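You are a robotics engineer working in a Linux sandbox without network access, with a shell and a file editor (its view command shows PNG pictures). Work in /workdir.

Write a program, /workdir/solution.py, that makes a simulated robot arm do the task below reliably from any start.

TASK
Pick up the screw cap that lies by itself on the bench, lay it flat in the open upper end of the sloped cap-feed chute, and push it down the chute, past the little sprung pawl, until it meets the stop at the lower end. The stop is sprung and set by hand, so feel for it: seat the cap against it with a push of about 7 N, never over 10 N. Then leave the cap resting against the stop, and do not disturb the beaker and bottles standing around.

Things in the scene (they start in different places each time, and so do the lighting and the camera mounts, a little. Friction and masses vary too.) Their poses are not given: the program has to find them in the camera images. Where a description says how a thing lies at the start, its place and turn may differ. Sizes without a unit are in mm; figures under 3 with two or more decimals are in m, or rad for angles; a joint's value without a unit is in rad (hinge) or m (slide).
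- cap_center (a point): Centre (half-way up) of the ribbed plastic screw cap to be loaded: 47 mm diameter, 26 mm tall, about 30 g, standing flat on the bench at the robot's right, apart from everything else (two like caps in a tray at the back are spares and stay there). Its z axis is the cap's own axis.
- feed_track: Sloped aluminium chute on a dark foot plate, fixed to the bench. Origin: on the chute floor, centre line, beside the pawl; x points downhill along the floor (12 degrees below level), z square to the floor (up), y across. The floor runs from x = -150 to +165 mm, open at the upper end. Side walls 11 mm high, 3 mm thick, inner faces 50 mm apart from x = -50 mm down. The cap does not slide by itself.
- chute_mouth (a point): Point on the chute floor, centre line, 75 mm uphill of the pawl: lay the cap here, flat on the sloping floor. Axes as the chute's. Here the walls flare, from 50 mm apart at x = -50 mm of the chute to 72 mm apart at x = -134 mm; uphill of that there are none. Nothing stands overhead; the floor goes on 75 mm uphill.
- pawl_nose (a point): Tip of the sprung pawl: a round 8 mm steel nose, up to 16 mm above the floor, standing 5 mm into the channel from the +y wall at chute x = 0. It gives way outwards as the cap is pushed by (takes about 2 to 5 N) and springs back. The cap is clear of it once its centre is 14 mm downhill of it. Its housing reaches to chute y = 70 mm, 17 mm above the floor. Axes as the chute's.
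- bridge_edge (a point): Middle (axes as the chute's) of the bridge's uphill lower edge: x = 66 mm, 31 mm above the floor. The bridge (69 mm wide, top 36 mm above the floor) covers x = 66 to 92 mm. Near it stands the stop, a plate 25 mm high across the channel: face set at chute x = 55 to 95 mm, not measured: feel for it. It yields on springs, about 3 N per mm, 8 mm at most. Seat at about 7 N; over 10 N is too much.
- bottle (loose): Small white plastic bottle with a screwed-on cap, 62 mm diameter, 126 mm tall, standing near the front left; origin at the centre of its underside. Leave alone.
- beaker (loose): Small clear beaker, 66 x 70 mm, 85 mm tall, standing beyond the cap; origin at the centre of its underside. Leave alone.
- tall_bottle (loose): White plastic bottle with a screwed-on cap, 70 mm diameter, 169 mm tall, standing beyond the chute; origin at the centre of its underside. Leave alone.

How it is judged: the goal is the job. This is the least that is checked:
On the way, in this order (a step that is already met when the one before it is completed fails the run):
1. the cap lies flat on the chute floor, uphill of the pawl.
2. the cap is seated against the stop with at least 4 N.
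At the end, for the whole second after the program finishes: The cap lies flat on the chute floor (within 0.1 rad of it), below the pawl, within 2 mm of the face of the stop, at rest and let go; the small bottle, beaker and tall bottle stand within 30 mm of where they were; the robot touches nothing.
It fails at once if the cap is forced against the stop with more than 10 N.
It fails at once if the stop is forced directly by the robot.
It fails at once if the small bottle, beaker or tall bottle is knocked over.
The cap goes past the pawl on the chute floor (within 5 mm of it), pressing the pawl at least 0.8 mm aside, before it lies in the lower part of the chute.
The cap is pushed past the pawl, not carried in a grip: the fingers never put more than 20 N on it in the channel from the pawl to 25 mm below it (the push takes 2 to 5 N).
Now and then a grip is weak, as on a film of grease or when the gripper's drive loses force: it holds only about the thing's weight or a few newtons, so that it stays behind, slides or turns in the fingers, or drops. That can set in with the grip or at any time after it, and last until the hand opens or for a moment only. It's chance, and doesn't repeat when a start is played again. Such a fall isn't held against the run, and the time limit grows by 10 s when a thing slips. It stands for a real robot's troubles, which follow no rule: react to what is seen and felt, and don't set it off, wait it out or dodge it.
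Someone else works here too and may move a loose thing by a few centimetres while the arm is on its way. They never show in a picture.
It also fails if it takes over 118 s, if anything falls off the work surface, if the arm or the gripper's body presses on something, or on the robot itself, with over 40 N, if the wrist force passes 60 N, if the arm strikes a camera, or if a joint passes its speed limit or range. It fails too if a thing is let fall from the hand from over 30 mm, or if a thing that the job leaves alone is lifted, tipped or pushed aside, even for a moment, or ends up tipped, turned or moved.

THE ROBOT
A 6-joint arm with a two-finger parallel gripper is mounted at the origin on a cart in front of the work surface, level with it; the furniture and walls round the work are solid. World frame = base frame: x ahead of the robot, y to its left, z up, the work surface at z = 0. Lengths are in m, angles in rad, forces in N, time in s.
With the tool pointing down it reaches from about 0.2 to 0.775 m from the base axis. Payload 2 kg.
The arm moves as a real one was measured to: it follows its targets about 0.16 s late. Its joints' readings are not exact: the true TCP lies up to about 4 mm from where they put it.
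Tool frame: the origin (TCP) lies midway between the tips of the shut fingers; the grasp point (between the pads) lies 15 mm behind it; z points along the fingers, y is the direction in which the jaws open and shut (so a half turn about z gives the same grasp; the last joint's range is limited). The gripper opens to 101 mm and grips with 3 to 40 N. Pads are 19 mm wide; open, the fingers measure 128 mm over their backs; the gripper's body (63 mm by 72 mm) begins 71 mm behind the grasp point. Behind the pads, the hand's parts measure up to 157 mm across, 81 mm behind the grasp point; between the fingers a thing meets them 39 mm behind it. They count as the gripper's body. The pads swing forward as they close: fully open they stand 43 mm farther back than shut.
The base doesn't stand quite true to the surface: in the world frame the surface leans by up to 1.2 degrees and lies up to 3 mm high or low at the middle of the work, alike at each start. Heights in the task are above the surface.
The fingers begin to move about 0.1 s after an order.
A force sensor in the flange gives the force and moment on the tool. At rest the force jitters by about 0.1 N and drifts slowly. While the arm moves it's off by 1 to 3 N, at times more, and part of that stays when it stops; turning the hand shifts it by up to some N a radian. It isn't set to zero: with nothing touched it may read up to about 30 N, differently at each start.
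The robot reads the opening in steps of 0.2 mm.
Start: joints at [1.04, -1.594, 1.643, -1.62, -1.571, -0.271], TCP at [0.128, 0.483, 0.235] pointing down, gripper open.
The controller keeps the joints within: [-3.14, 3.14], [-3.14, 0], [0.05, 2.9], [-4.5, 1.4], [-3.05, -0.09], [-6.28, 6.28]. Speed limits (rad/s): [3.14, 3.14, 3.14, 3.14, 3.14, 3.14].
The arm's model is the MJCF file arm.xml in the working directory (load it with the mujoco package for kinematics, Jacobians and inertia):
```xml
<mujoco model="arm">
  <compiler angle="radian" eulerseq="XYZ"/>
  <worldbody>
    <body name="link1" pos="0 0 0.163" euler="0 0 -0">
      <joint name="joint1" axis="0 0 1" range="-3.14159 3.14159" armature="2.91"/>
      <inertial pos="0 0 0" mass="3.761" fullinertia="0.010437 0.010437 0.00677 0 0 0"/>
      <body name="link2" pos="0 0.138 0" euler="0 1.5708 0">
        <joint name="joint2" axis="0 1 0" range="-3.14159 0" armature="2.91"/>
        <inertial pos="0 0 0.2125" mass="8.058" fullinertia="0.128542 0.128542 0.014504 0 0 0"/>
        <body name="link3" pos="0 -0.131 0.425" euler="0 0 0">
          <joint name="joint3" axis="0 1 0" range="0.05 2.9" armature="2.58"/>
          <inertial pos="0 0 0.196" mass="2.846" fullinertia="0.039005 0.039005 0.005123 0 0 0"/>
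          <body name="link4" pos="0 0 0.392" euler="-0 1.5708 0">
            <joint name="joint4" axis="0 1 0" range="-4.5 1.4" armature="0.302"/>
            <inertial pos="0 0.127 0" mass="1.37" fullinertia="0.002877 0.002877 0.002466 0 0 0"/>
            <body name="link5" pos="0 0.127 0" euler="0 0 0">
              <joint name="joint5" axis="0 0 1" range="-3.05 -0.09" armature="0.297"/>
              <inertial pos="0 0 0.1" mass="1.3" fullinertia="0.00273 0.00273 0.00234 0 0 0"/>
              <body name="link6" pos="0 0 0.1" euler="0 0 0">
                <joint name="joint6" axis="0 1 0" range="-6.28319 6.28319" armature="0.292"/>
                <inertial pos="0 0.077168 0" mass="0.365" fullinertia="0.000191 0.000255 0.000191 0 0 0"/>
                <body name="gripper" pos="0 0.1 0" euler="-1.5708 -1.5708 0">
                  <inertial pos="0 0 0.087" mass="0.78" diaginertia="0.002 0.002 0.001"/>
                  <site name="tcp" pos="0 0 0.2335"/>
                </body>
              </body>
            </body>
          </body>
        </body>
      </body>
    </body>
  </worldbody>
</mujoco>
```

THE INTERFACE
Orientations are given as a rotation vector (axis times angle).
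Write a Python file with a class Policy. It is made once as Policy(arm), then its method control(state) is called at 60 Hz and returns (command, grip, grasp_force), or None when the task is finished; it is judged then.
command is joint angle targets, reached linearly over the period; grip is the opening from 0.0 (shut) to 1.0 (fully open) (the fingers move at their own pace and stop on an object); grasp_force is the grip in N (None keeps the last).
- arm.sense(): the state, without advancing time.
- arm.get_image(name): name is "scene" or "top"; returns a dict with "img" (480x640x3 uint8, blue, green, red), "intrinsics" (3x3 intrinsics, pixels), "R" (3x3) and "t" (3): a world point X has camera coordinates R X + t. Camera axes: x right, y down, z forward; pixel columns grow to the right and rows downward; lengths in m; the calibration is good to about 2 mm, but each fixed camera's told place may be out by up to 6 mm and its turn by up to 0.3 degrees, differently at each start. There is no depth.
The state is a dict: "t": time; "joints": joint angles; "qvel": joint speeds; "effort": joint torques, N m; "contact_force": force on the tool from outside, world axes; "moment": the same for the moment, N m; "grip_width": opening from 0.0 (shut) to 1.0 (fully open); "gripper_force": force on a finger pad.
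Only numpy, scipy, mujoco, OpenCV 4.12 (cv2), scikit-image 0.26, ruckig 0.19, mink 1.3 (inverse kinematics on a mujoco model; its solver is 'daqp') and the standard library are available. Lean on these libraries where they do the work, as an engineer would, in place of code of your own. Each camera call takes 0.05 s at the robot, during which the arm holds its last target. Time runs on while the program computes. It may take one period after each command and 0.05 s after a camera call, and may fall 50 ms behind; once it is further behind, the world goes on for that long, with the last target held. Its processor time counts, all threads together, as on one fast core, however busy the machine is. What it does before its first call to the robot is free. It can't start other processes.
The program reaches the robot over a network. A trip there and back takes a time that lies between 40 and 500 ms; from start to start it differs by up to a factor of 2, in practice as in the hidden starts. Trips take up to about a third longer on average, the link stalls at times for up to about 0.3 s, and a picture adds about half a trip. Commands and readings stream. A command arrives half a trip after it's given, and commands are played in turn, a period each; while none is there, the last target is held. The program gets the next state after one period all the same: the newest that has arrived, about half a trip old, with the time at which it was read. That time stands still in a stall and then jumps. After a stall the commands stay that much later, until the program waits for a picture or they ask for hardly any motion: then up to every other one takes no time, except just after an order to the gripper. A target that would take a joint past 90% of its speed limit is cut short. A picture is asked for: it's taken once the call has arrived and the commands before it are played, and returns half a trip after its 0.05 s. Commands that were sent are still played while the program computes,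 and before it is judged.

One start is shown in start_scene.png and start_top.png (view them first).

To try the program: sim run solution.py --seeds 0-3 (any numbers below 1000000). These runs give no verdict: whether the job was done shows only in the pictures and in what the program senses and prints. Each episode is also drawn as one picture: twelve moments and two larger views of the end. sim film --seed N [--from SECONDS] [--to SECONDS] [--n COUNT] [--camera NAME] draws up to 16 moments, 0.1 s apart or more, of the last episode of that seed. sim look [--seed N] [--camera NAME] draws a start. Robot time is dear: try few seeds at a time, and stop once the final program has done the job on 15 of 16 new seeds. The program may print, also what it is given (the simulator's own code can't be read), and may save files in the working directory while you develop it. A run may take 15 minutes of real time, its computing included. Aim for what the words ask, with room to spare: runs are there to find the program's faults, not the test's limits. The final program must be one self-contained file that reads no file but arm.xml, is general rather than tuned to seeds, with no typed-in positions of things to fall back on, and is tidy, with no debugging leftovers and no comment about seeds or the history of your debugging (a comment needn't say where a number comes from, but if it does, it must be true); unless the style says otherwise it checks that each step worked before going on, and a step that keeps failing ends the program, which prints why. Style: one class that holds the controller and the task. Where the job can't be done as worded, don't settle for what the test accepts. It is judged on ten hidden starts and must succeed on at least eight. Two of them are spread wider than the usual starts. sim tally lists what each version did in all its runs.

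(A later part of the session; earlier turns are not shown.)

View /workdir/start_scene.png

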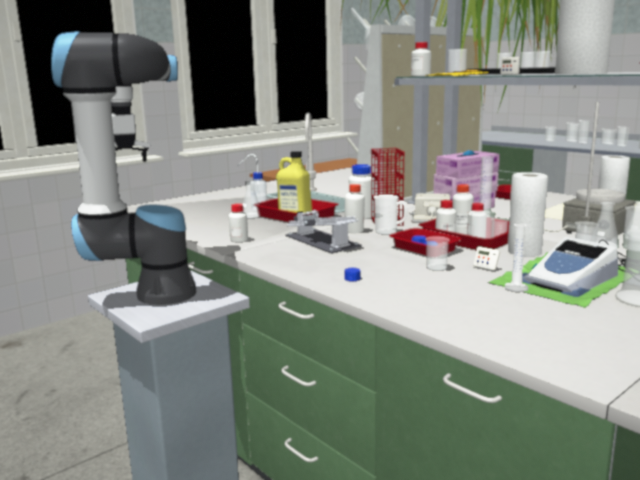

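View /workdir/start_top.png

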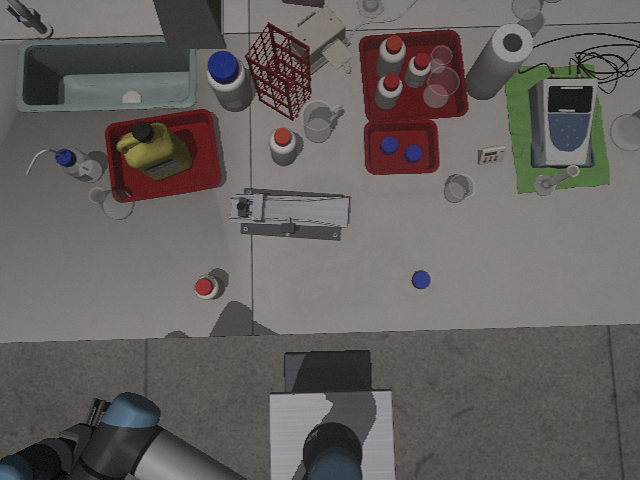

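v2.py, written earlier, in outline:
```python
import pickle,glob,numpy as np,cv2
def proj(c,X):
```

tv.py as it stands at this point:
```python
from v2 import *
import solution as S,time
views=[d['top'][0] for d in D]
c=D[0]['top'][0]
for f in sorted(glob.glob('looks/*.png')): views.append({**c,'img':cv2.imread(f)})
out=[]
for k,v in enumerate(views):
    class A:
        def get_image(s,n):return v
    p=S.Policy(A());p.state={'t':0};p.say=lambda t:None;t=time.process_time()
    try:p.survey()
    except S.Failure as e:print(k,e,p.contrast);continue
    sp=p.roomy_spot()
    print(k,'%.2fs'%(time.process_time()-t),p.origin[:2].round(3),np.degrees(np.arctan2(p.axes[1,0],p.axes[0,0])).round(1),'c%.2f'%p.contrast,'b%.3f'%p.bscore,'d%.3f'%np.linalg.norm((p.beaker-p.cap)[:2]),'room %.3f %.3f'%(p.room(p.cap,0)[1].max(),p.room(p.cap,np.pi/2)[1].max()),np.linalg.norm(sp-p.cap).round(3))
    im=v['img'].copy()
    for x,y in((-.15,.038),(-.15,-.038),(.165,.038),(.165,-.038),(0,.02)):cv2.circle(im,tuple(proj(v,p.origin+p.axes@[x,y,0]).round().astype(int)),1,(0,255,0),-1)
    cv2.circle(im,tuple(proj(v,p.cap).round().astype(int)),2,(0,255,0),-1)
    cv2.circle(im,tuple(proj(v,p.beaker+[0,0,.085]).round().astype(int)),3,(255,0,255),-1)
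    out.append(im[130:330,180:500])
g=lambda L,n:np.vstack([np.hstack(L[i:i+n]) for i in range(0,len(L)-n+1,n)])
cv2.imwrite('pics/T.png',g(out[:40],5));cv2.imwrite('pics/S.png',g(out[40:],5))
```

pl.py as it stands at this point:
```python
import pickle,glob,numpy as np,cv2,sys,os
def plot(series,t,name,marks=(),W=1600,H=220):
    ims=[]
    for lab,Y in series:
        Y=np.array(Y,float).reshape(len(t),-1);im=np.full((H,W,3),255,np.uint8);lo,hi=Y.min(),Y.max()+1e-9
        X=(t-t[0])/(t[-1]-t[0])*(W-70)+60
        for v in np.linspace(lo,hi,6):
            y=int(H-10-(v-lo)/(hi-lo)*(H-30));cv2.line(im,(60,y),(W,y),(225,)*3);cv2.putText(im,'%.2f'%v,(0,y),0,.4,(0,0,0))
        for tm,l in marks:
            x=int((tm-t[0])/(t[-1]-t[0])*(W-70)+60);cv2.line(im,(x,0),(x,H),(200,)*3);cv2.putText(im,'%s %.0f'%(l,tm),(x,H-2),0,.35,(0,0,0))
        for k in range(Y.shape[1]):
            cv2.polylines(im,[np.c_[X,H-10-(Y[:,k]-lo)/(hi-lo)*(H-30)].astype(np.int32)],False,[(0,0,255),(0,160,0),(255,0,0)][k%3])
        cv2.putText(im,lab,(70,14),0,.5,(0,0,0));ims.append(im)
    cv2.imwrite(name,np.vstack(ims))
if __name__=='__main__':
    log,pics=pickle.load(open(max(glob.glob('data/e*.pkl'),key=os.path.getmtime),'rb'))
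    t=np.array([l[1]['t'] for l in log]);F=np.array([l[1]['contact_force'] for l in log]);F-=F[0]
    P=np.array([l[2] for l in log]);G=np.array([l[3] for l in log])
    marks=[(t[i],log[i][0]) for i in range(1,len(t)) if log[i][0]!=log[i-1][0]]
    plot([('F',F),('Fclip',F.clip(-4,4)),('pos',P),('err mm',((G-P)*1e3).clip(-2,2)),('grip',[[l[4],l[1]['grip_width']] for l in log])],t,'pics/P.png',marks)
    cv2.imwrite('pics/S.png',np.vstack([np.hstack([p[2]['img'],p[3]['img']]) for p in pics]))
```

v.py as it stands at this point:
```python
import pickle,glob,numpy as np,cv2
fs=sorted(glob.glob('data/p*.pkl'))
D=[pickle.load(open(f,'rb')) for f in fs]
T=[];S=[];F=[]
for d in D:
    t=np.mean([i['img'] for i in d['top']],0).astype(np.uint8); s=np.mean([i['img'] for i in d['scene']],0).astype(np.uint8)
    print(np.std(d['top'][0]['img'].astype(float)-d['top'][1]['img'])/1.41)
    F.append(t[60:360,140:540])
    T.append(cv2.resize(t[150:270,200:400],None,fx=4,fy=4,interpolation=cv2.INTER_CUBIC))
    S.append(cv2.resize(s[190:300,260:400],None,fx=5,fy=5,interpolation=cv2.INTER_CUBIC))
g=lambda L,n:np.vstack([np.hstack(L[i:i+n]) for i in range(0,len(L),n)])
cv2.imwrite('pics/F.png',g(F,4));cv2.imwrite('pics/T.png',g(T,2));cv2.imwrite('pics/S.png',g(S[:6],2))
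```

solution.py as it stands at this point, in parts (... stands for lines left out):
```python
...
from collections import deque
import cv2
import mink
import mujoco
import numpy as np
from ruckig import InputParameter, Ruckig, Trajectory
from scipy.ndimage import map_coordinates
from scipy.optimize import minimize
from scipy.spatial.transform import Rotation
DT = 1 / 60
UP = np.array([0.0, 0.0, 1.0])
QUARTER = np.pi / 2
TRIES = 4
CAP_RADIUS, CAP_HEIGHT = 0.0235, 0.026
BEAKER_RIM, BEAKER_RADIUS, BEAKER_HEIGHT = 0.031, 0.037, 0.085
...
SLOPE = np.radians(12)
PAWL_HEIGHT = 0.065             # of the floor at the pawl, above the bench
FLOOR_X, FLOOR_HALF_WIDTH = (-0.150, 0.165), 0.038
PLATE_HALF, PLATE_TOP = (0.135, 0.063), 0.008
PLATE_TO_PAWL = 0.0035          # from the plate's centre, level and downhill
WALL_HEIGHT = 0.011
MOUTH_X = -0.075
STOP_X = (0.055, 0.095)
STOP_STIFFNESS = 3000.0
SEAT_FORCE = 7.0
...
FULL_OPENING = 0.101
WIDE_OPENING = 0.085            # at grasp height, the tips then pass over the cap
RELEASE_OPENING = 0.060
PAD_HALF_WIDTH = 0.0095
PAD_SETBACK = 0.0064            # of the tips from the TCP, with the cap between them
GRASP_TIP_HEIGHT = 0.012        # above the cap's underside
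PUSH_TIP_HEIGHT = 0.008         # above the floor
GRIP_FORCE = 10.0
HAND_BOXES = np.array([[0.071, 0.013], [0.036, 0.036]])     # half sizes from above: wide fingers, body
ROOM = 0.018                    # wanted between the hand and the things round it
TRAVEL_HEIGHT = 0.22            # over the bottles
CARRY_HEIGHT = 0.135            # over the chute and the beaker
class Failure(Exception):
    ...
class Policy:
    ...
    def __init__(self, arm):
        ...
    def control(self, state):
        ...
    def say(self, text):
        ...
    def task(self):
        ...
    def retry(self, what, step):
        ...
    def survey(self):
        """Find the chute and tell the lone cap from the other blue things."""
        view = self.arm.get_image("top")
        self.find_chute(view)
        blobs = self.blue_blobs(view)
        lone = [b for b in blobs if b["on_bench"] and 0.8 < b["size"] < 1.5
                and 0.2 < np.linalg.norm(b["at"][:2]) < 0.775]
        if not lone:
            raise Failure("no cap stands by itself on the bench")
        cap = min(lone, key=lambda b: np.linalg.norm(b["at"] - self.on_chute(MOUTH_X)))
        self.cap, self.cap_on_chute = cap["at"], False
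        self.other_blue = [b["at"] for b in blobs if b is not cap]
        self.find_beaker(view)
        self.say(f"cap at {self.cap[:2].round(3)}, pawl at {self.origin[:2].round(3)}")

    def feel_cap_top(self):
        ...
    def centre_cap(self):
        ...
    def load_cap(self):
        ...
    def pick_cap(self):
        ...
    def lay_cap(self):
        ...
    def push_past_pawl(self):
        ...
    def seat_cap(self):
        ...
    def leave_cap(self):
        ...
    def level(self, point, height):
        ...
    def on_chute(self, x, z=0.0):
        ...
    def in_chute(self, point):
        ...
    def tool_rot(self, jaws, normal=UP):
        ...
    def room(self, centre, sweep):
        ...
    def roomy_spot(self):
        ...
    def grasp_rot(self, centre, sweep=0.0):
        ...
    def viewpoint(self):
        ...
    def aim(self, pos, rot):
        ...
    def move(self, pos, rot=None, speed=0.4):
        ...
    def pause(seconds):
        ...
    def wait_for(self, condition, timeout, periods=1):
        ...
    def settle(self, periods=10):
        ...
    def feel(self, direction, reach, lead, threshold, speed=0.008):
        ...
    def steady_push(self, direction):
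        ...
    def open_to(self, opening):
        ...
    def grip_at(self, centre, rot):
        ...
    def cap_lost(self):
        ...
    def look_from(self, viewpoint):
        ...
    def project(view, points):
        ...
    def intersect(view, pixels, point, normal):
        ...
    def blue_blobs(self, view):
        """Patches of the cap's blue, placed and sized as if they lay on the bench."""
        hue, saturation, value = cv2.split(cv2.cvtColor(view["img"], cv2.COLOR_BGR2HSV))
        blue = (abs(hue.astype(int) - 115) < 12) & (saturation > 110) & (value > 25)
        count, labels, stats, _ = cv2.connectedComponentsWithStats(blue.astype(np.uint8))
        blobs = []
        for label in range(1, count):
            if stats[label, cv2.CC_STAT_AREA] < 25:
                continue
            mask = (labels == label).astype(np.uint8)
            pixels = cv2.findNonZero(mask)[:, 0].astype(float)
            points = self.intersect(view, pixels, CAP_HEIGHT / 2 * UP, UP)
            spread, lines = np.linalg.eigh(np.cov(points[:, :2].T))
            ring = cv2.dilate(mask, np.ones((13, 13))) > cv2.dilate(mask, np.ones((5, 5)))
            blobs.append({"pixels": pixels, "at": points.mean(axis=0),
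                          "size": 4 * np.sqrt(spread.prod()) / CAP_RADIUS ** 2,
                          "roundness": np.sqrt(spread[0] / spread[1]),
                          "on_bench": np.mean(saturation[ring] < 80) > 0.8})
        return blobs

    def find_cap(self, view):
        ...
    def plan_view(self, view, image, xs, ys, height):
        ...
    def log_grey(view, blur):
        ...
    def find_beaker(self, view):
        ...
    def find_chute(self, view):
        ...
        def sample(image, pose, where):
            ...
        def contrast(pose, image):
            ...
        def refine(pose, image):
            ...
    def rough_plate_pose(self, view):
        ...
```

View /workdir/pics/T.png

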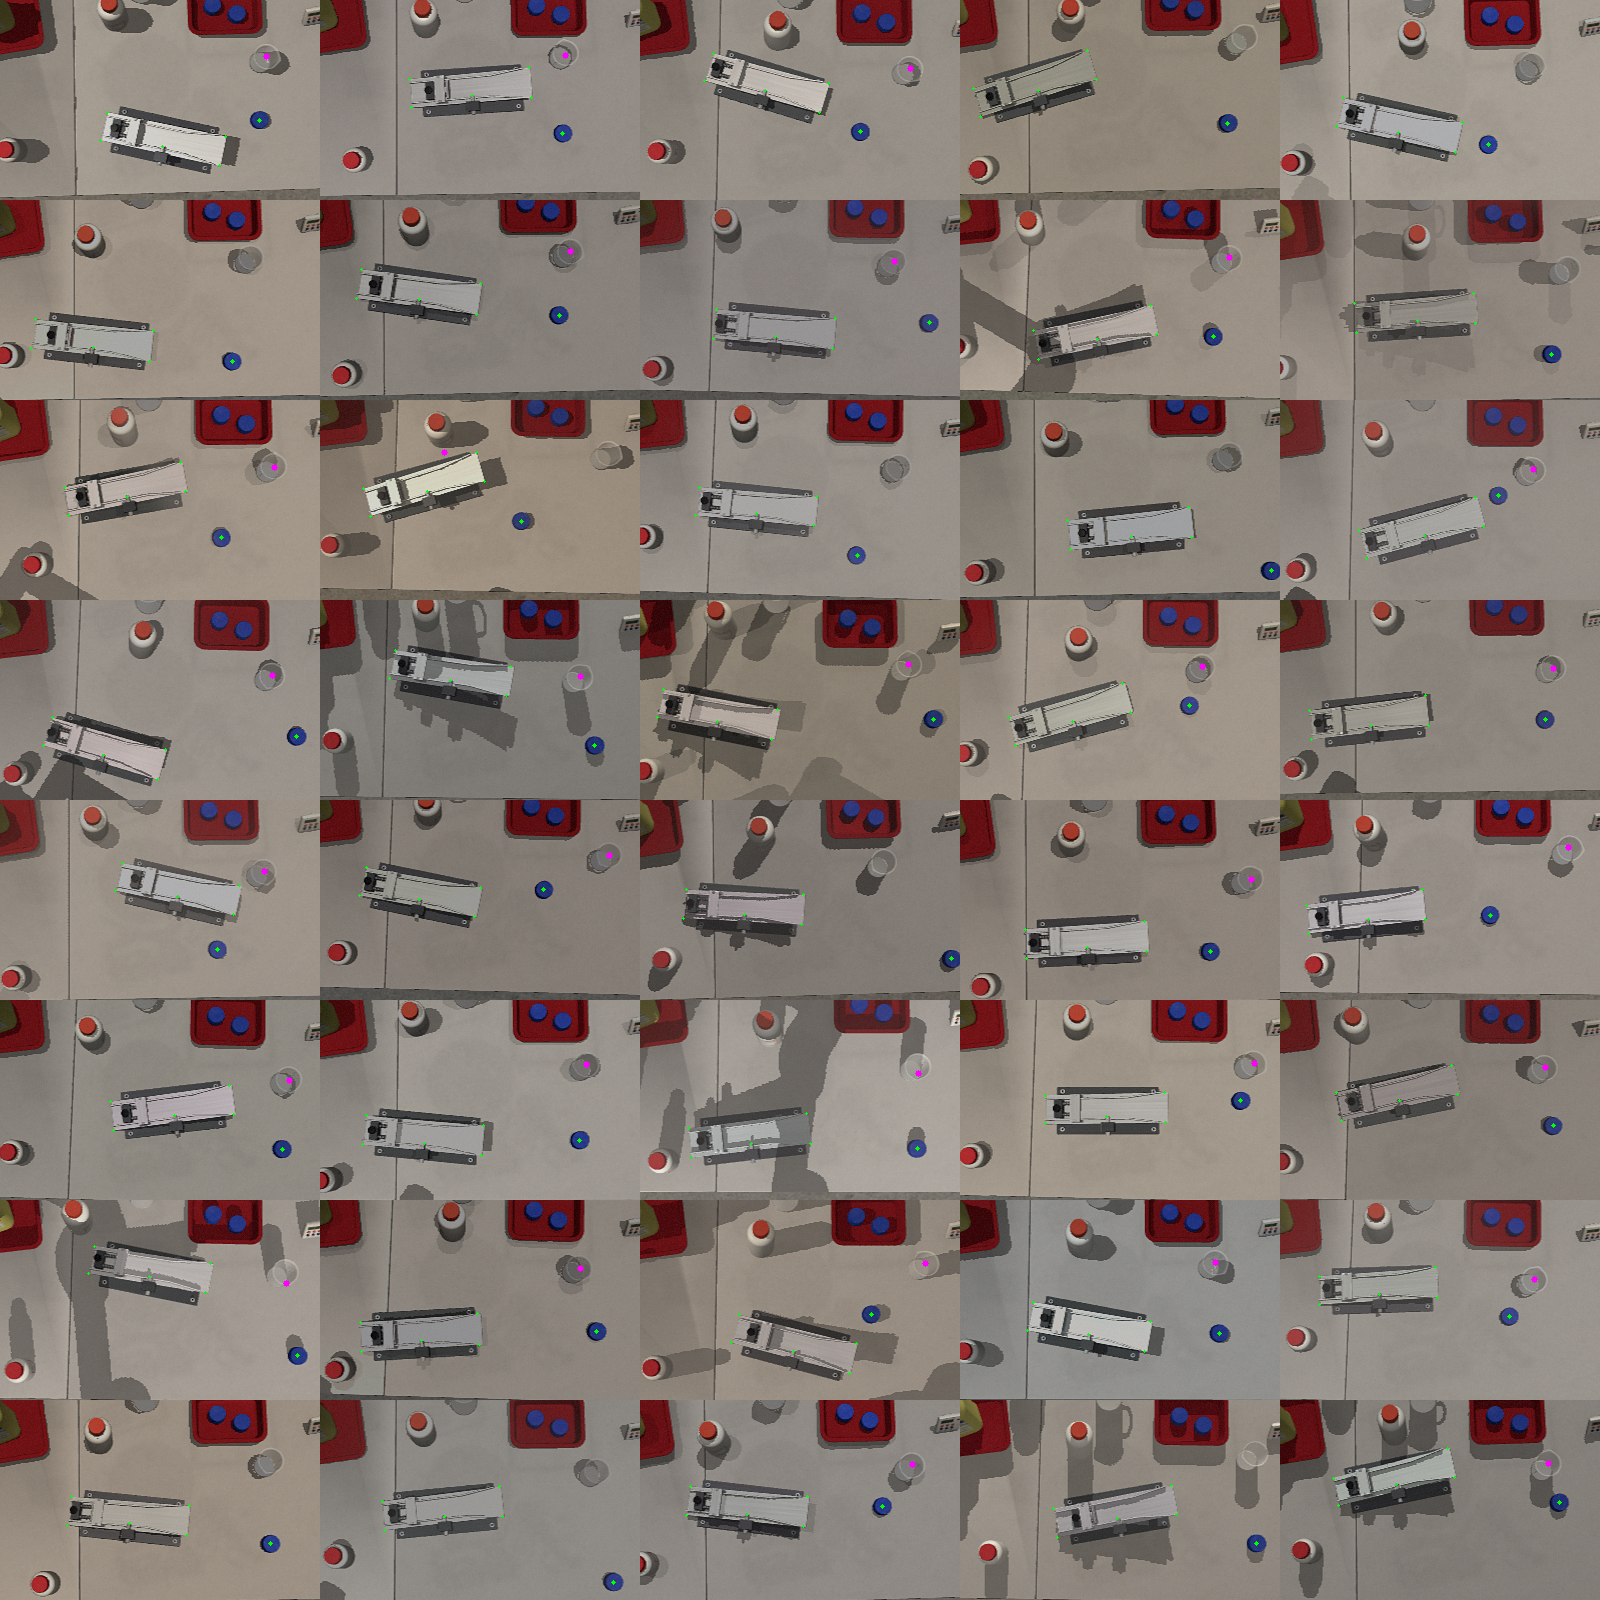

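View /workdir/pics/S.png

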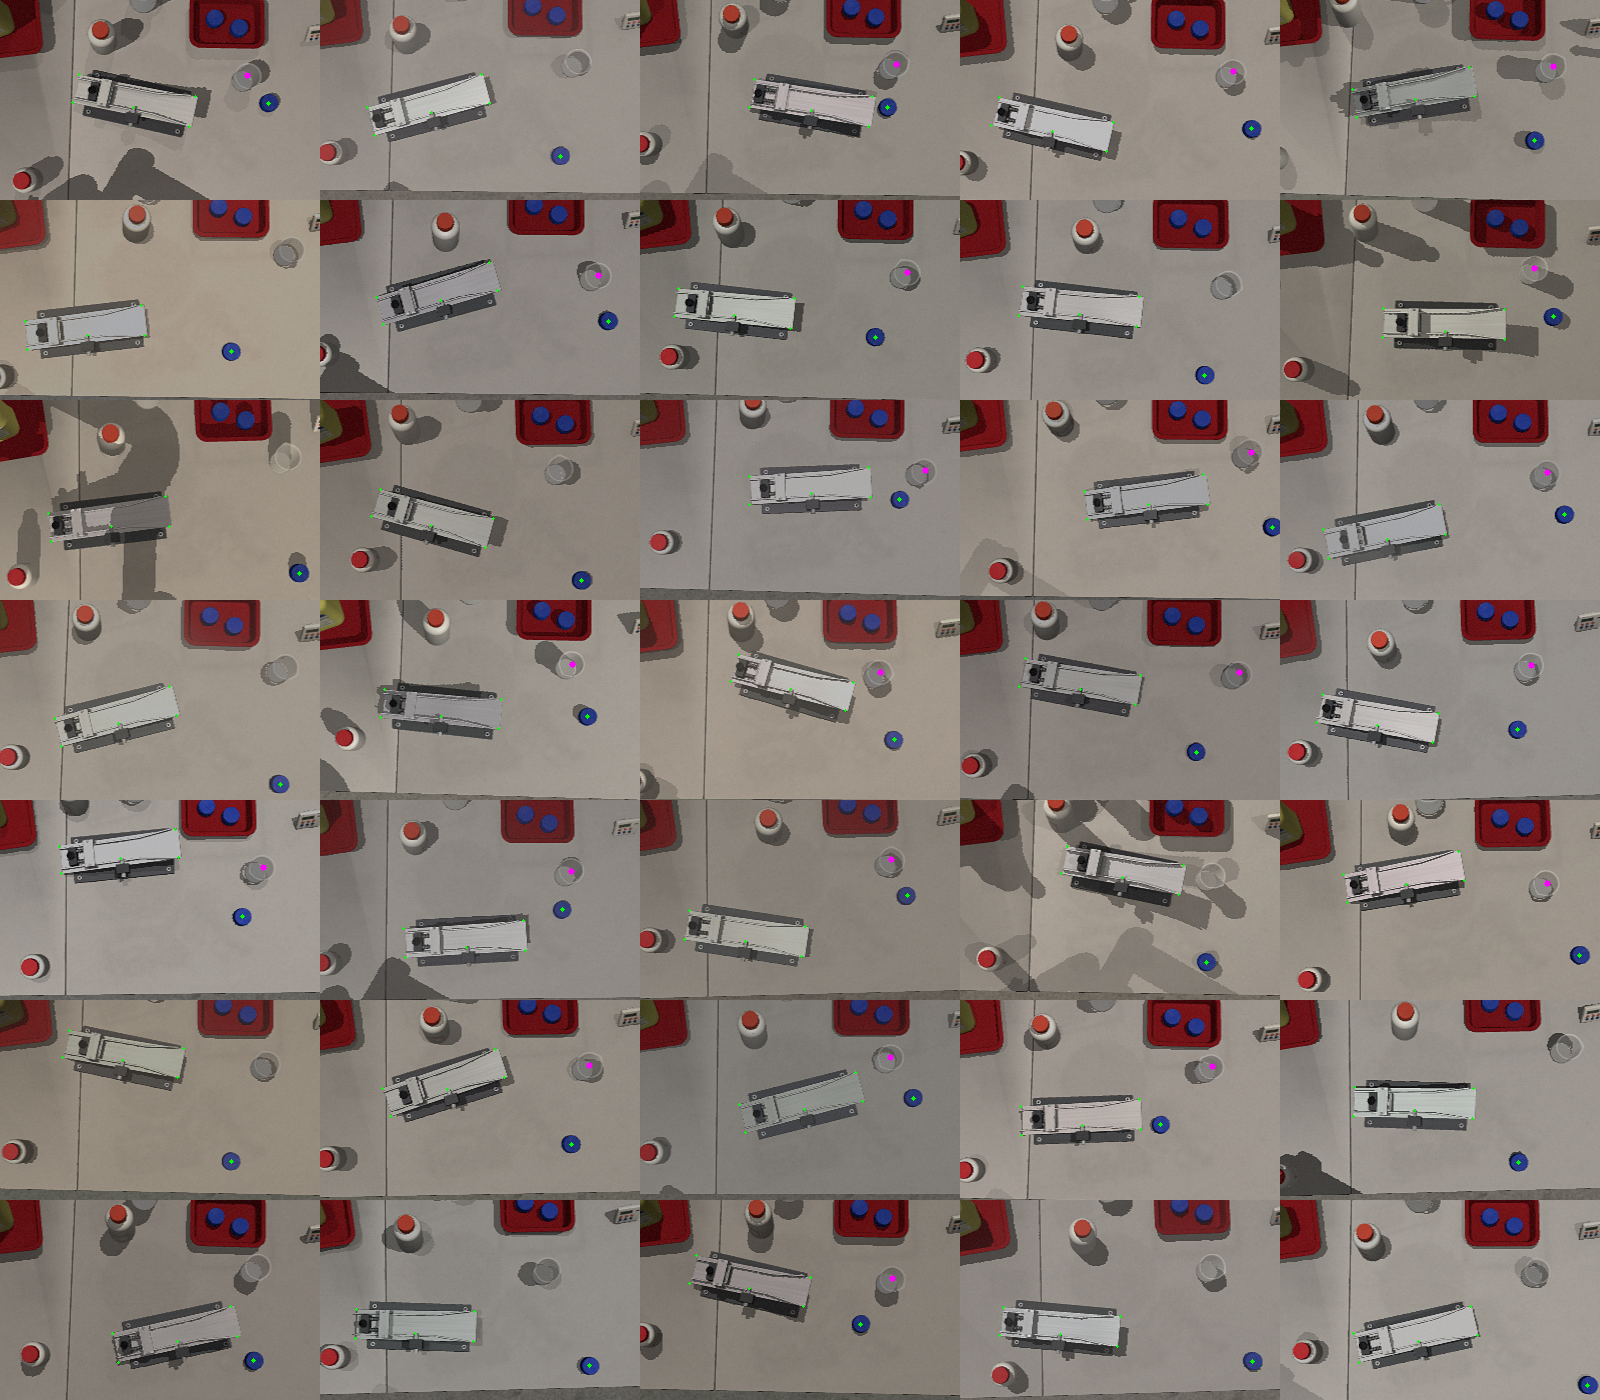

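```bash
cd /workdir; cat > t47.py <<'E'
from v2 import *
import solution as S
c=D[0]['top'][0]
fs=sorted(glob.glob('looks/*.png'));print(fs[39])
v={**c,'img':cv2.imread(fs[39])}
p=S.Policy(None)
for b in p.blue_blobs(v):print(b['at'].round(3),b['size'],b['roundness'],b['on_bench'])
cv2.imwrite('pics/T.png',cv2.resize(v['img'][130:330,250:520],None,fx=4,fy=4,interpolation=0))
r=[]
for f in fs:
    v={**c,'img':cv2.imread(f)};hsv=cv2.cvtColor(v['img'],cv2.COLOR_BGR2HSV)
    for b in p.blue_blobs(v):
        if b['at'][0]<.65 and -.55<b['at'][1]<0 and b['at'][0]>.25:
            u=b['pixels'].astype(int);h=hsv[u[:,1],u[:,0]];r.append([b['size'],b['roundness'],*np.median(h,0),np.median(hsv[250:300,350:500,1])])
r=np.array(r);print(r.min(0),r.max(0),np.median(r,0),len(r))
E
python t47.py
```

View /workdir/pics/T.png

```text
looks/blook_73.png
[1.061 0.28  0.013] 3.4955355698880575 0.9107727881616181 True
[ 0.817 -0.186  0.013] 0.9593971999328704 0.9809580133182683 False
[ 0.791 -0.253  0.013] 0.9546294301672287 0.9456786241853541 False
[0.803 0.709 0.013] 1.2788215603795683 0.8120639961843654 True
[ 0.401 -0.404  0.013] 0.6249230730764196 0.7079081803261887 True
[  0.62492307   0.70790818 114.         116.         108.
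   5.        ] [  1.14161374   0.9852809  117.         187.         153.
  47.        ] [  1.05202676   0.93064596 115.         180.         128.
  25.        ] 72
```

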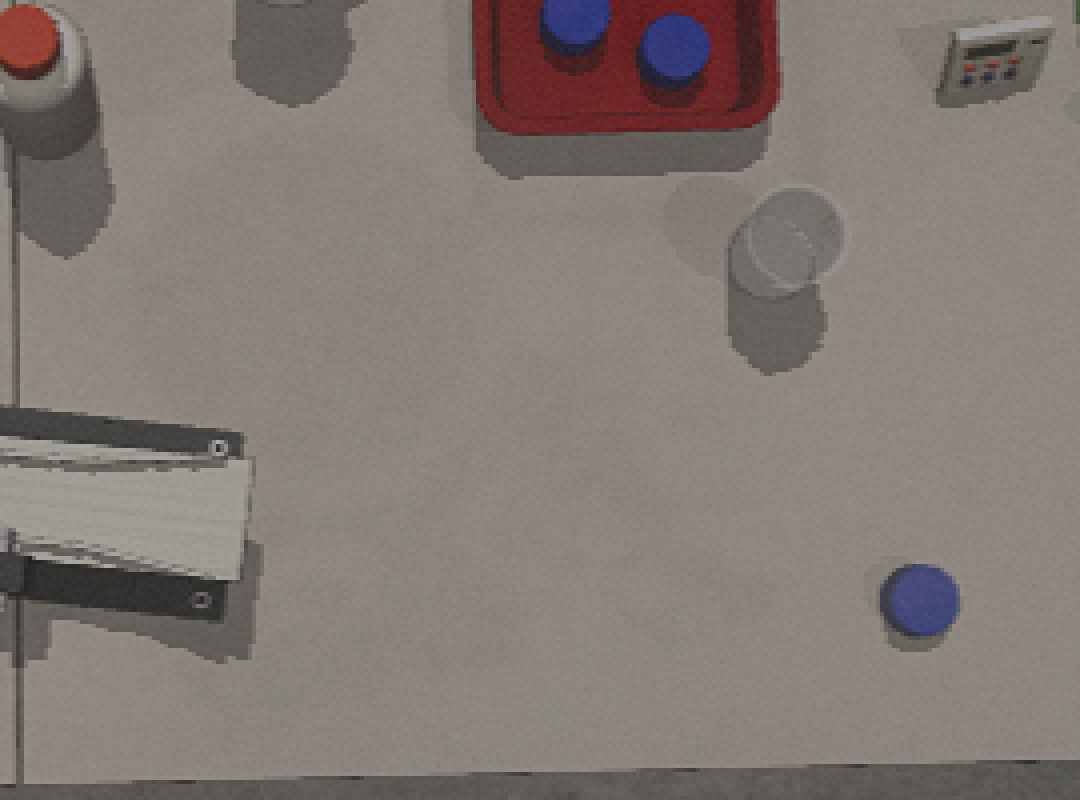

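```bash
cd /workdir; cat > t47.py <<'E'
from v2 import *
fs=sorted(glob.glob('looks/*.png'))
im=cv2.imread(fs[39]);print(im[280,467:493].T)
import solution as S
c=D[0]['top'][0];p=S.Policy(None);out=[]
for f in fs:
    v={**c,'img':cv2.imread(f)}
    for b in p.blue_blobs(v):
        if b['at'][0]<.65 and -.55<b['at'][1]<0 and b['at'][0]>.25:
            x,y=b['pixels'].mean(0).astype(int);k=v['img'][y-16:y+16,x-16:x+16];B,G,R=cv2.split(k.astype(np.float32))
            m=(B-np.maximum(G,R))/(B+20)
            out.append(cv2.resize(np.hstack([k,np.dstack([m>.12,m>.2,m>.3]).astype(np.uint8)*255]),None,fx=3,fy=3,interpolation=0))
g=lambda L,n:np.vstack([np.hstack(L[i:i+n]) for i in range(0,len(L)-n+1,n)])
cv2.imwrite('pics/T.png',g(out,8))
E
python t47.py
```

View /workdir/pics/T.png

```text
[[118 122 108  75  73  87 115 120 124 120 121 124 124 126 120 121 122 121
  124 120 120 121 122 126 129 126]
 [123 129 112  65  62  67  74  72  81  74  72  74  75  79  71  74  73  71
   74  72  71  69  86 125 137 134]
 [131 134 117  65  65  67  71  68  78  69  69  70  70  73  67  68  66  69
   68  65  68  65  88 128 145 140]]
```

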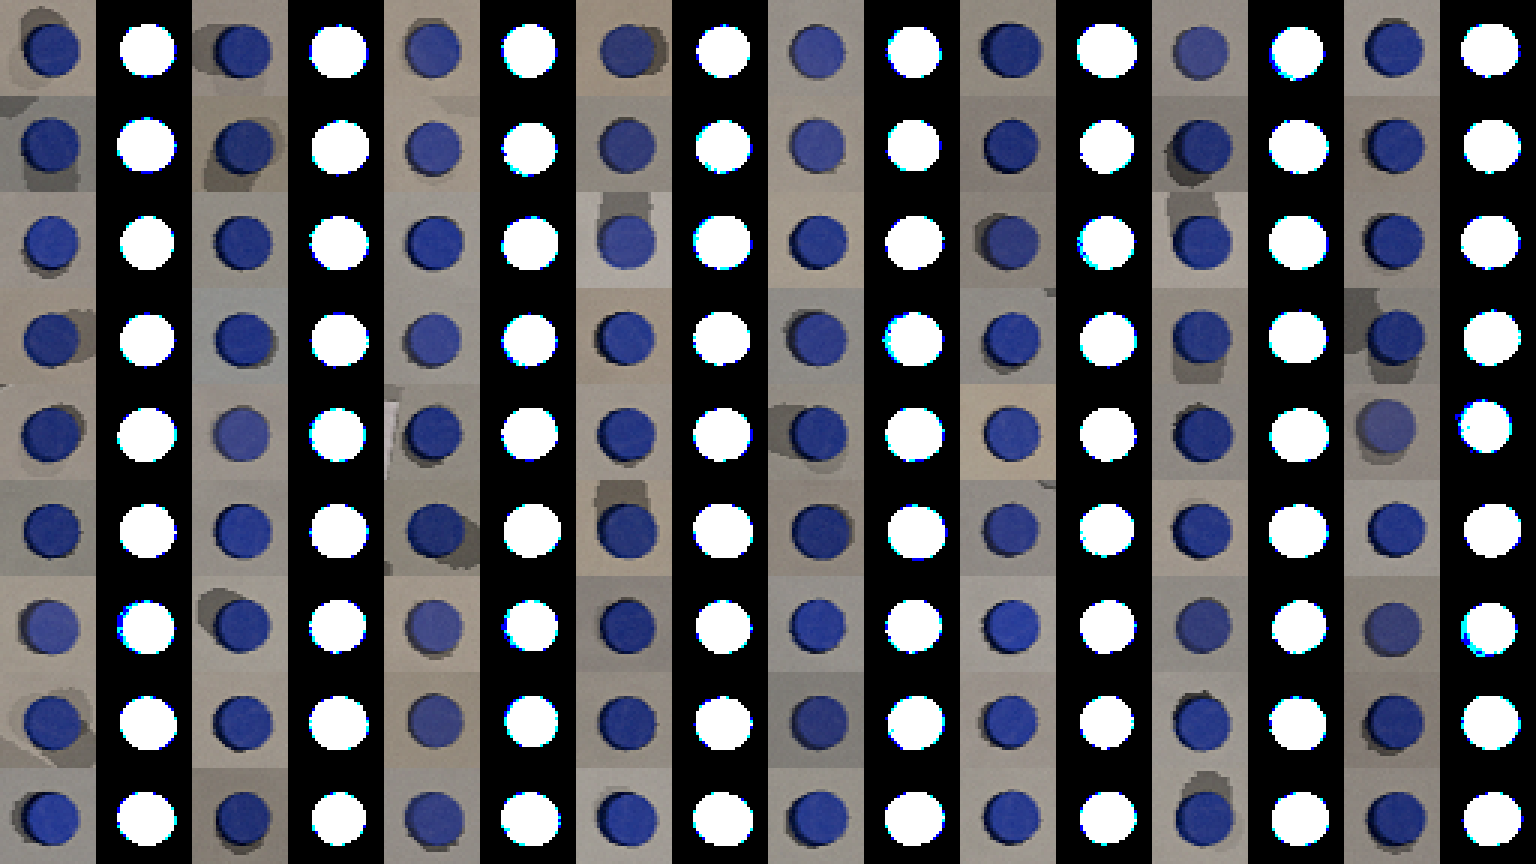

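```bash
cd /workdir; cat > e2.py <<'E'
exec(open('ed.py').read())
rep('''        hue, saturation, value = cv2.split(cv2.cvtColor(view["img"], cv2.COLOR_BGR2HSV))
        blue = (abs(hue.astype(int) - 115) < 12) & (saturation > 110) & (value > 25)
''','''        b, g, r = cv2.split(view["img"].astype(np.float32))
        blue = (b - np.maximum(g, r) > 0.15 * (b + 20)) & (b - g > 1.5 * (g - r))
        red = r > 1.6 * g
''')
rep('''"on_bench": np.mean(saturation[ring] < 80) > 0.8''','''"in_tray": red[ring].mean() > 0.3''')
rep('b["on_bench"] and 0.8','not b["in_tray"] and 0.6')
rep("< 25:\n","< 60:\n")
open('solution.py','w').write(s)
E
python e2.py; python tv.py | grep -v room
cat > wrap.txt <<'E'

import pickle as _p
_Base=Policy
class Policy(_Base):
    def __init__(s,arm):
        s.log=[];s.pics=[]
        class A:
            def get_image(_,n):
                v=arm.get_image(n);s.pics.append((len(s.log),v));return v
        super().__init__(A())
    def control(s,st):
        r=super().control(st)
        g=s.steps;names=[]
        while g is not None and hasattr(g,'gi_code'): names.append(g.gi_code.co_name);g=g.gi_yieldfrom
        names=[n for n in names if n not in('task','retry','wait_for','pause')]
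        s.log.append(('/'.join(names[:2]),st,s.tcp.copy(),s.pos.copy(),s.opening/.101))
        if r is None:
            f='data/e%04d.pkl'%(int(abs(s.log[0][1]['contact_force'][0])*1e3)%10000);print(f)
            _p.dump((s.log,s.pics,s.origin,s.axes,s.camera_error,s.bench),open(f,'wb'))
        return r
E
cat > dev.sh <<'E'
cat solution.py wrap.txt > dev.py; sim run dev.py --seeds $1
E
cat > pl2.py <<'E'
from pl import *
log,pics,O,C,e,b=pickle.load(open(sys.argv[1],'rb'))
t=np.array([l[1]['t'] for l in log]);k=(t>=float(sys.argv[2]))&(t<=float(sys.argv[3]));log=[l for l,a in zip(log,k) if a];t=t[k]
F=np.array([l[1]['contact_force'] for l in log]);F=(F-F[0])@C
P=np.array([l[2] for l in log]);G=np.array([l[3] for l in log])
marks=[(t[i],log[i][0].split('/')[-1][:6]) for i in range(1,len(t)) if log[i][0]!=log[i-1][0]]
plot([('F',F),('Fclip',F.clip(-8,4)),('pos',(P-O)@C*1e3),('err mm',((G-P)@C*1e3).clip(-2,2)),('grip',[[l[4],l[1]['grip_width'],l[1]['gripper_force']/20] for l in log])],t,'pics/P.png',marks)
ims=[p[1]['img'][120:380,180:560] for p in pics];ims+=[ims[0]*0]*(-len(ims)%4)
cv2.imwrite('pics/S.png',np.vstack([np.hstack(ims[i:i+4]) for i in range(0,len(ims),4)]))
E
time sh dev.sh 0-1
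```

```text
seed 0: ran (70.73 s, 0.24 s of it while the program computed)
  peaks (forces smoothed over 0.04 s; joint_speed as a share of its limit): {'wrist_N': 16.01, 'joint_speed': 0.66}
  printed:
    [  0.0 s] cap at [ 0.486 -0.174], pawl at [0.607 0.069]
    [  4.1 s] seen [ 0.4863 -0.1739  0.013 ] size 1.06 round 0.95
    [ 10.5 s] bench at z = 6.5 mm
    [ 13.2 s] grip 46.6 mm 9.2 N
    [ 16.6 s] grip 46.6 mm 9.4 N
    [ 18.8 s] seen [ 0.489  -0.1746  0.0195] size 1.07 round 0.94
    [ 18.8 s] camera error [ 2.7 -0.7] mm
    [ 22.1 s] grip 46.6 mm 9.4 N
    [ 31.0 s] floor felt 0.0 mm above its estimate
    [ 33.4 s] seen [0.5857 0.0018 0.0998] size 1.21 round 0.94
    [ 33.4 s] cap at chute x = -74.7, y = -1.9 mm
    [ 62.0 s] 4.4 N at 1.56 mm
    [ 63.4 s] 6.2 N at 2.44 mm
    [ 64.8 s] 6.9 N at 2.69 mm
    [ 64.8 s] seated with 6.9 N, stop at x = 85.2 mm
    data/e2706.pkl
seed 1: ran (65.34 s, 0.17 s of it while the program computed)
  peaks (forces smoothed over 0.04 s; joint_speed as a share of its limit): {'wrist_N': 15.93, 'joint_speed': 0.57}
  printed:
    [  0.0 s] cap at [ 0.468 -0.315], pawl at [0.575 0.181]
    [  4.3 s] seen [ 0.4682 -0.3153  0.013 ] size 1.10 round 0.92
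    [  9.1 s] bench at z = 8.8 mm
    [ 11.9 s] grip 46.6 mm 9.4 N
    [ 15.2 s] grip 46.6 mm 9.5 N
    [ 17.5 s] seen [ 0.4636 -0.3085  0.0218] size 1.10 round 0.92
    [ 17.5 s] camera error [-4.6  6.9] mm
    [ 20.6 s] grip 46.6 mm 9.5 N
    [ 30.3 s] floor felt -3.1 mm above its estimate
    [ 32.5 s] seen [0.6    0.1051 0.0993] size 1.21 round 0.95
    [ 32.5 s] cap at chute x = -75.9, y = -1.6 mm
    [ 55.2 s] 3.7 N at 1.55 mm
    [ 56.7 s] 5.5 N at 2.65 mm
    [ 58.0 s] 6.3 N at 3.16 mm
    [ 59.3 s] 6.8 N at 3.38 mm
    [ 59.3 s] seated with 6.8 N, stop at x = 67.1 mm
    data/e0676.pkl
seed 0 drawn, picture: /workdir/pics/film_11_0.png
seed 1 drawn, picture: /workdir/pics/film_11_1.png
2 run

real	2m29.832s
user	0m0.042s
sys	0m0.026s
```

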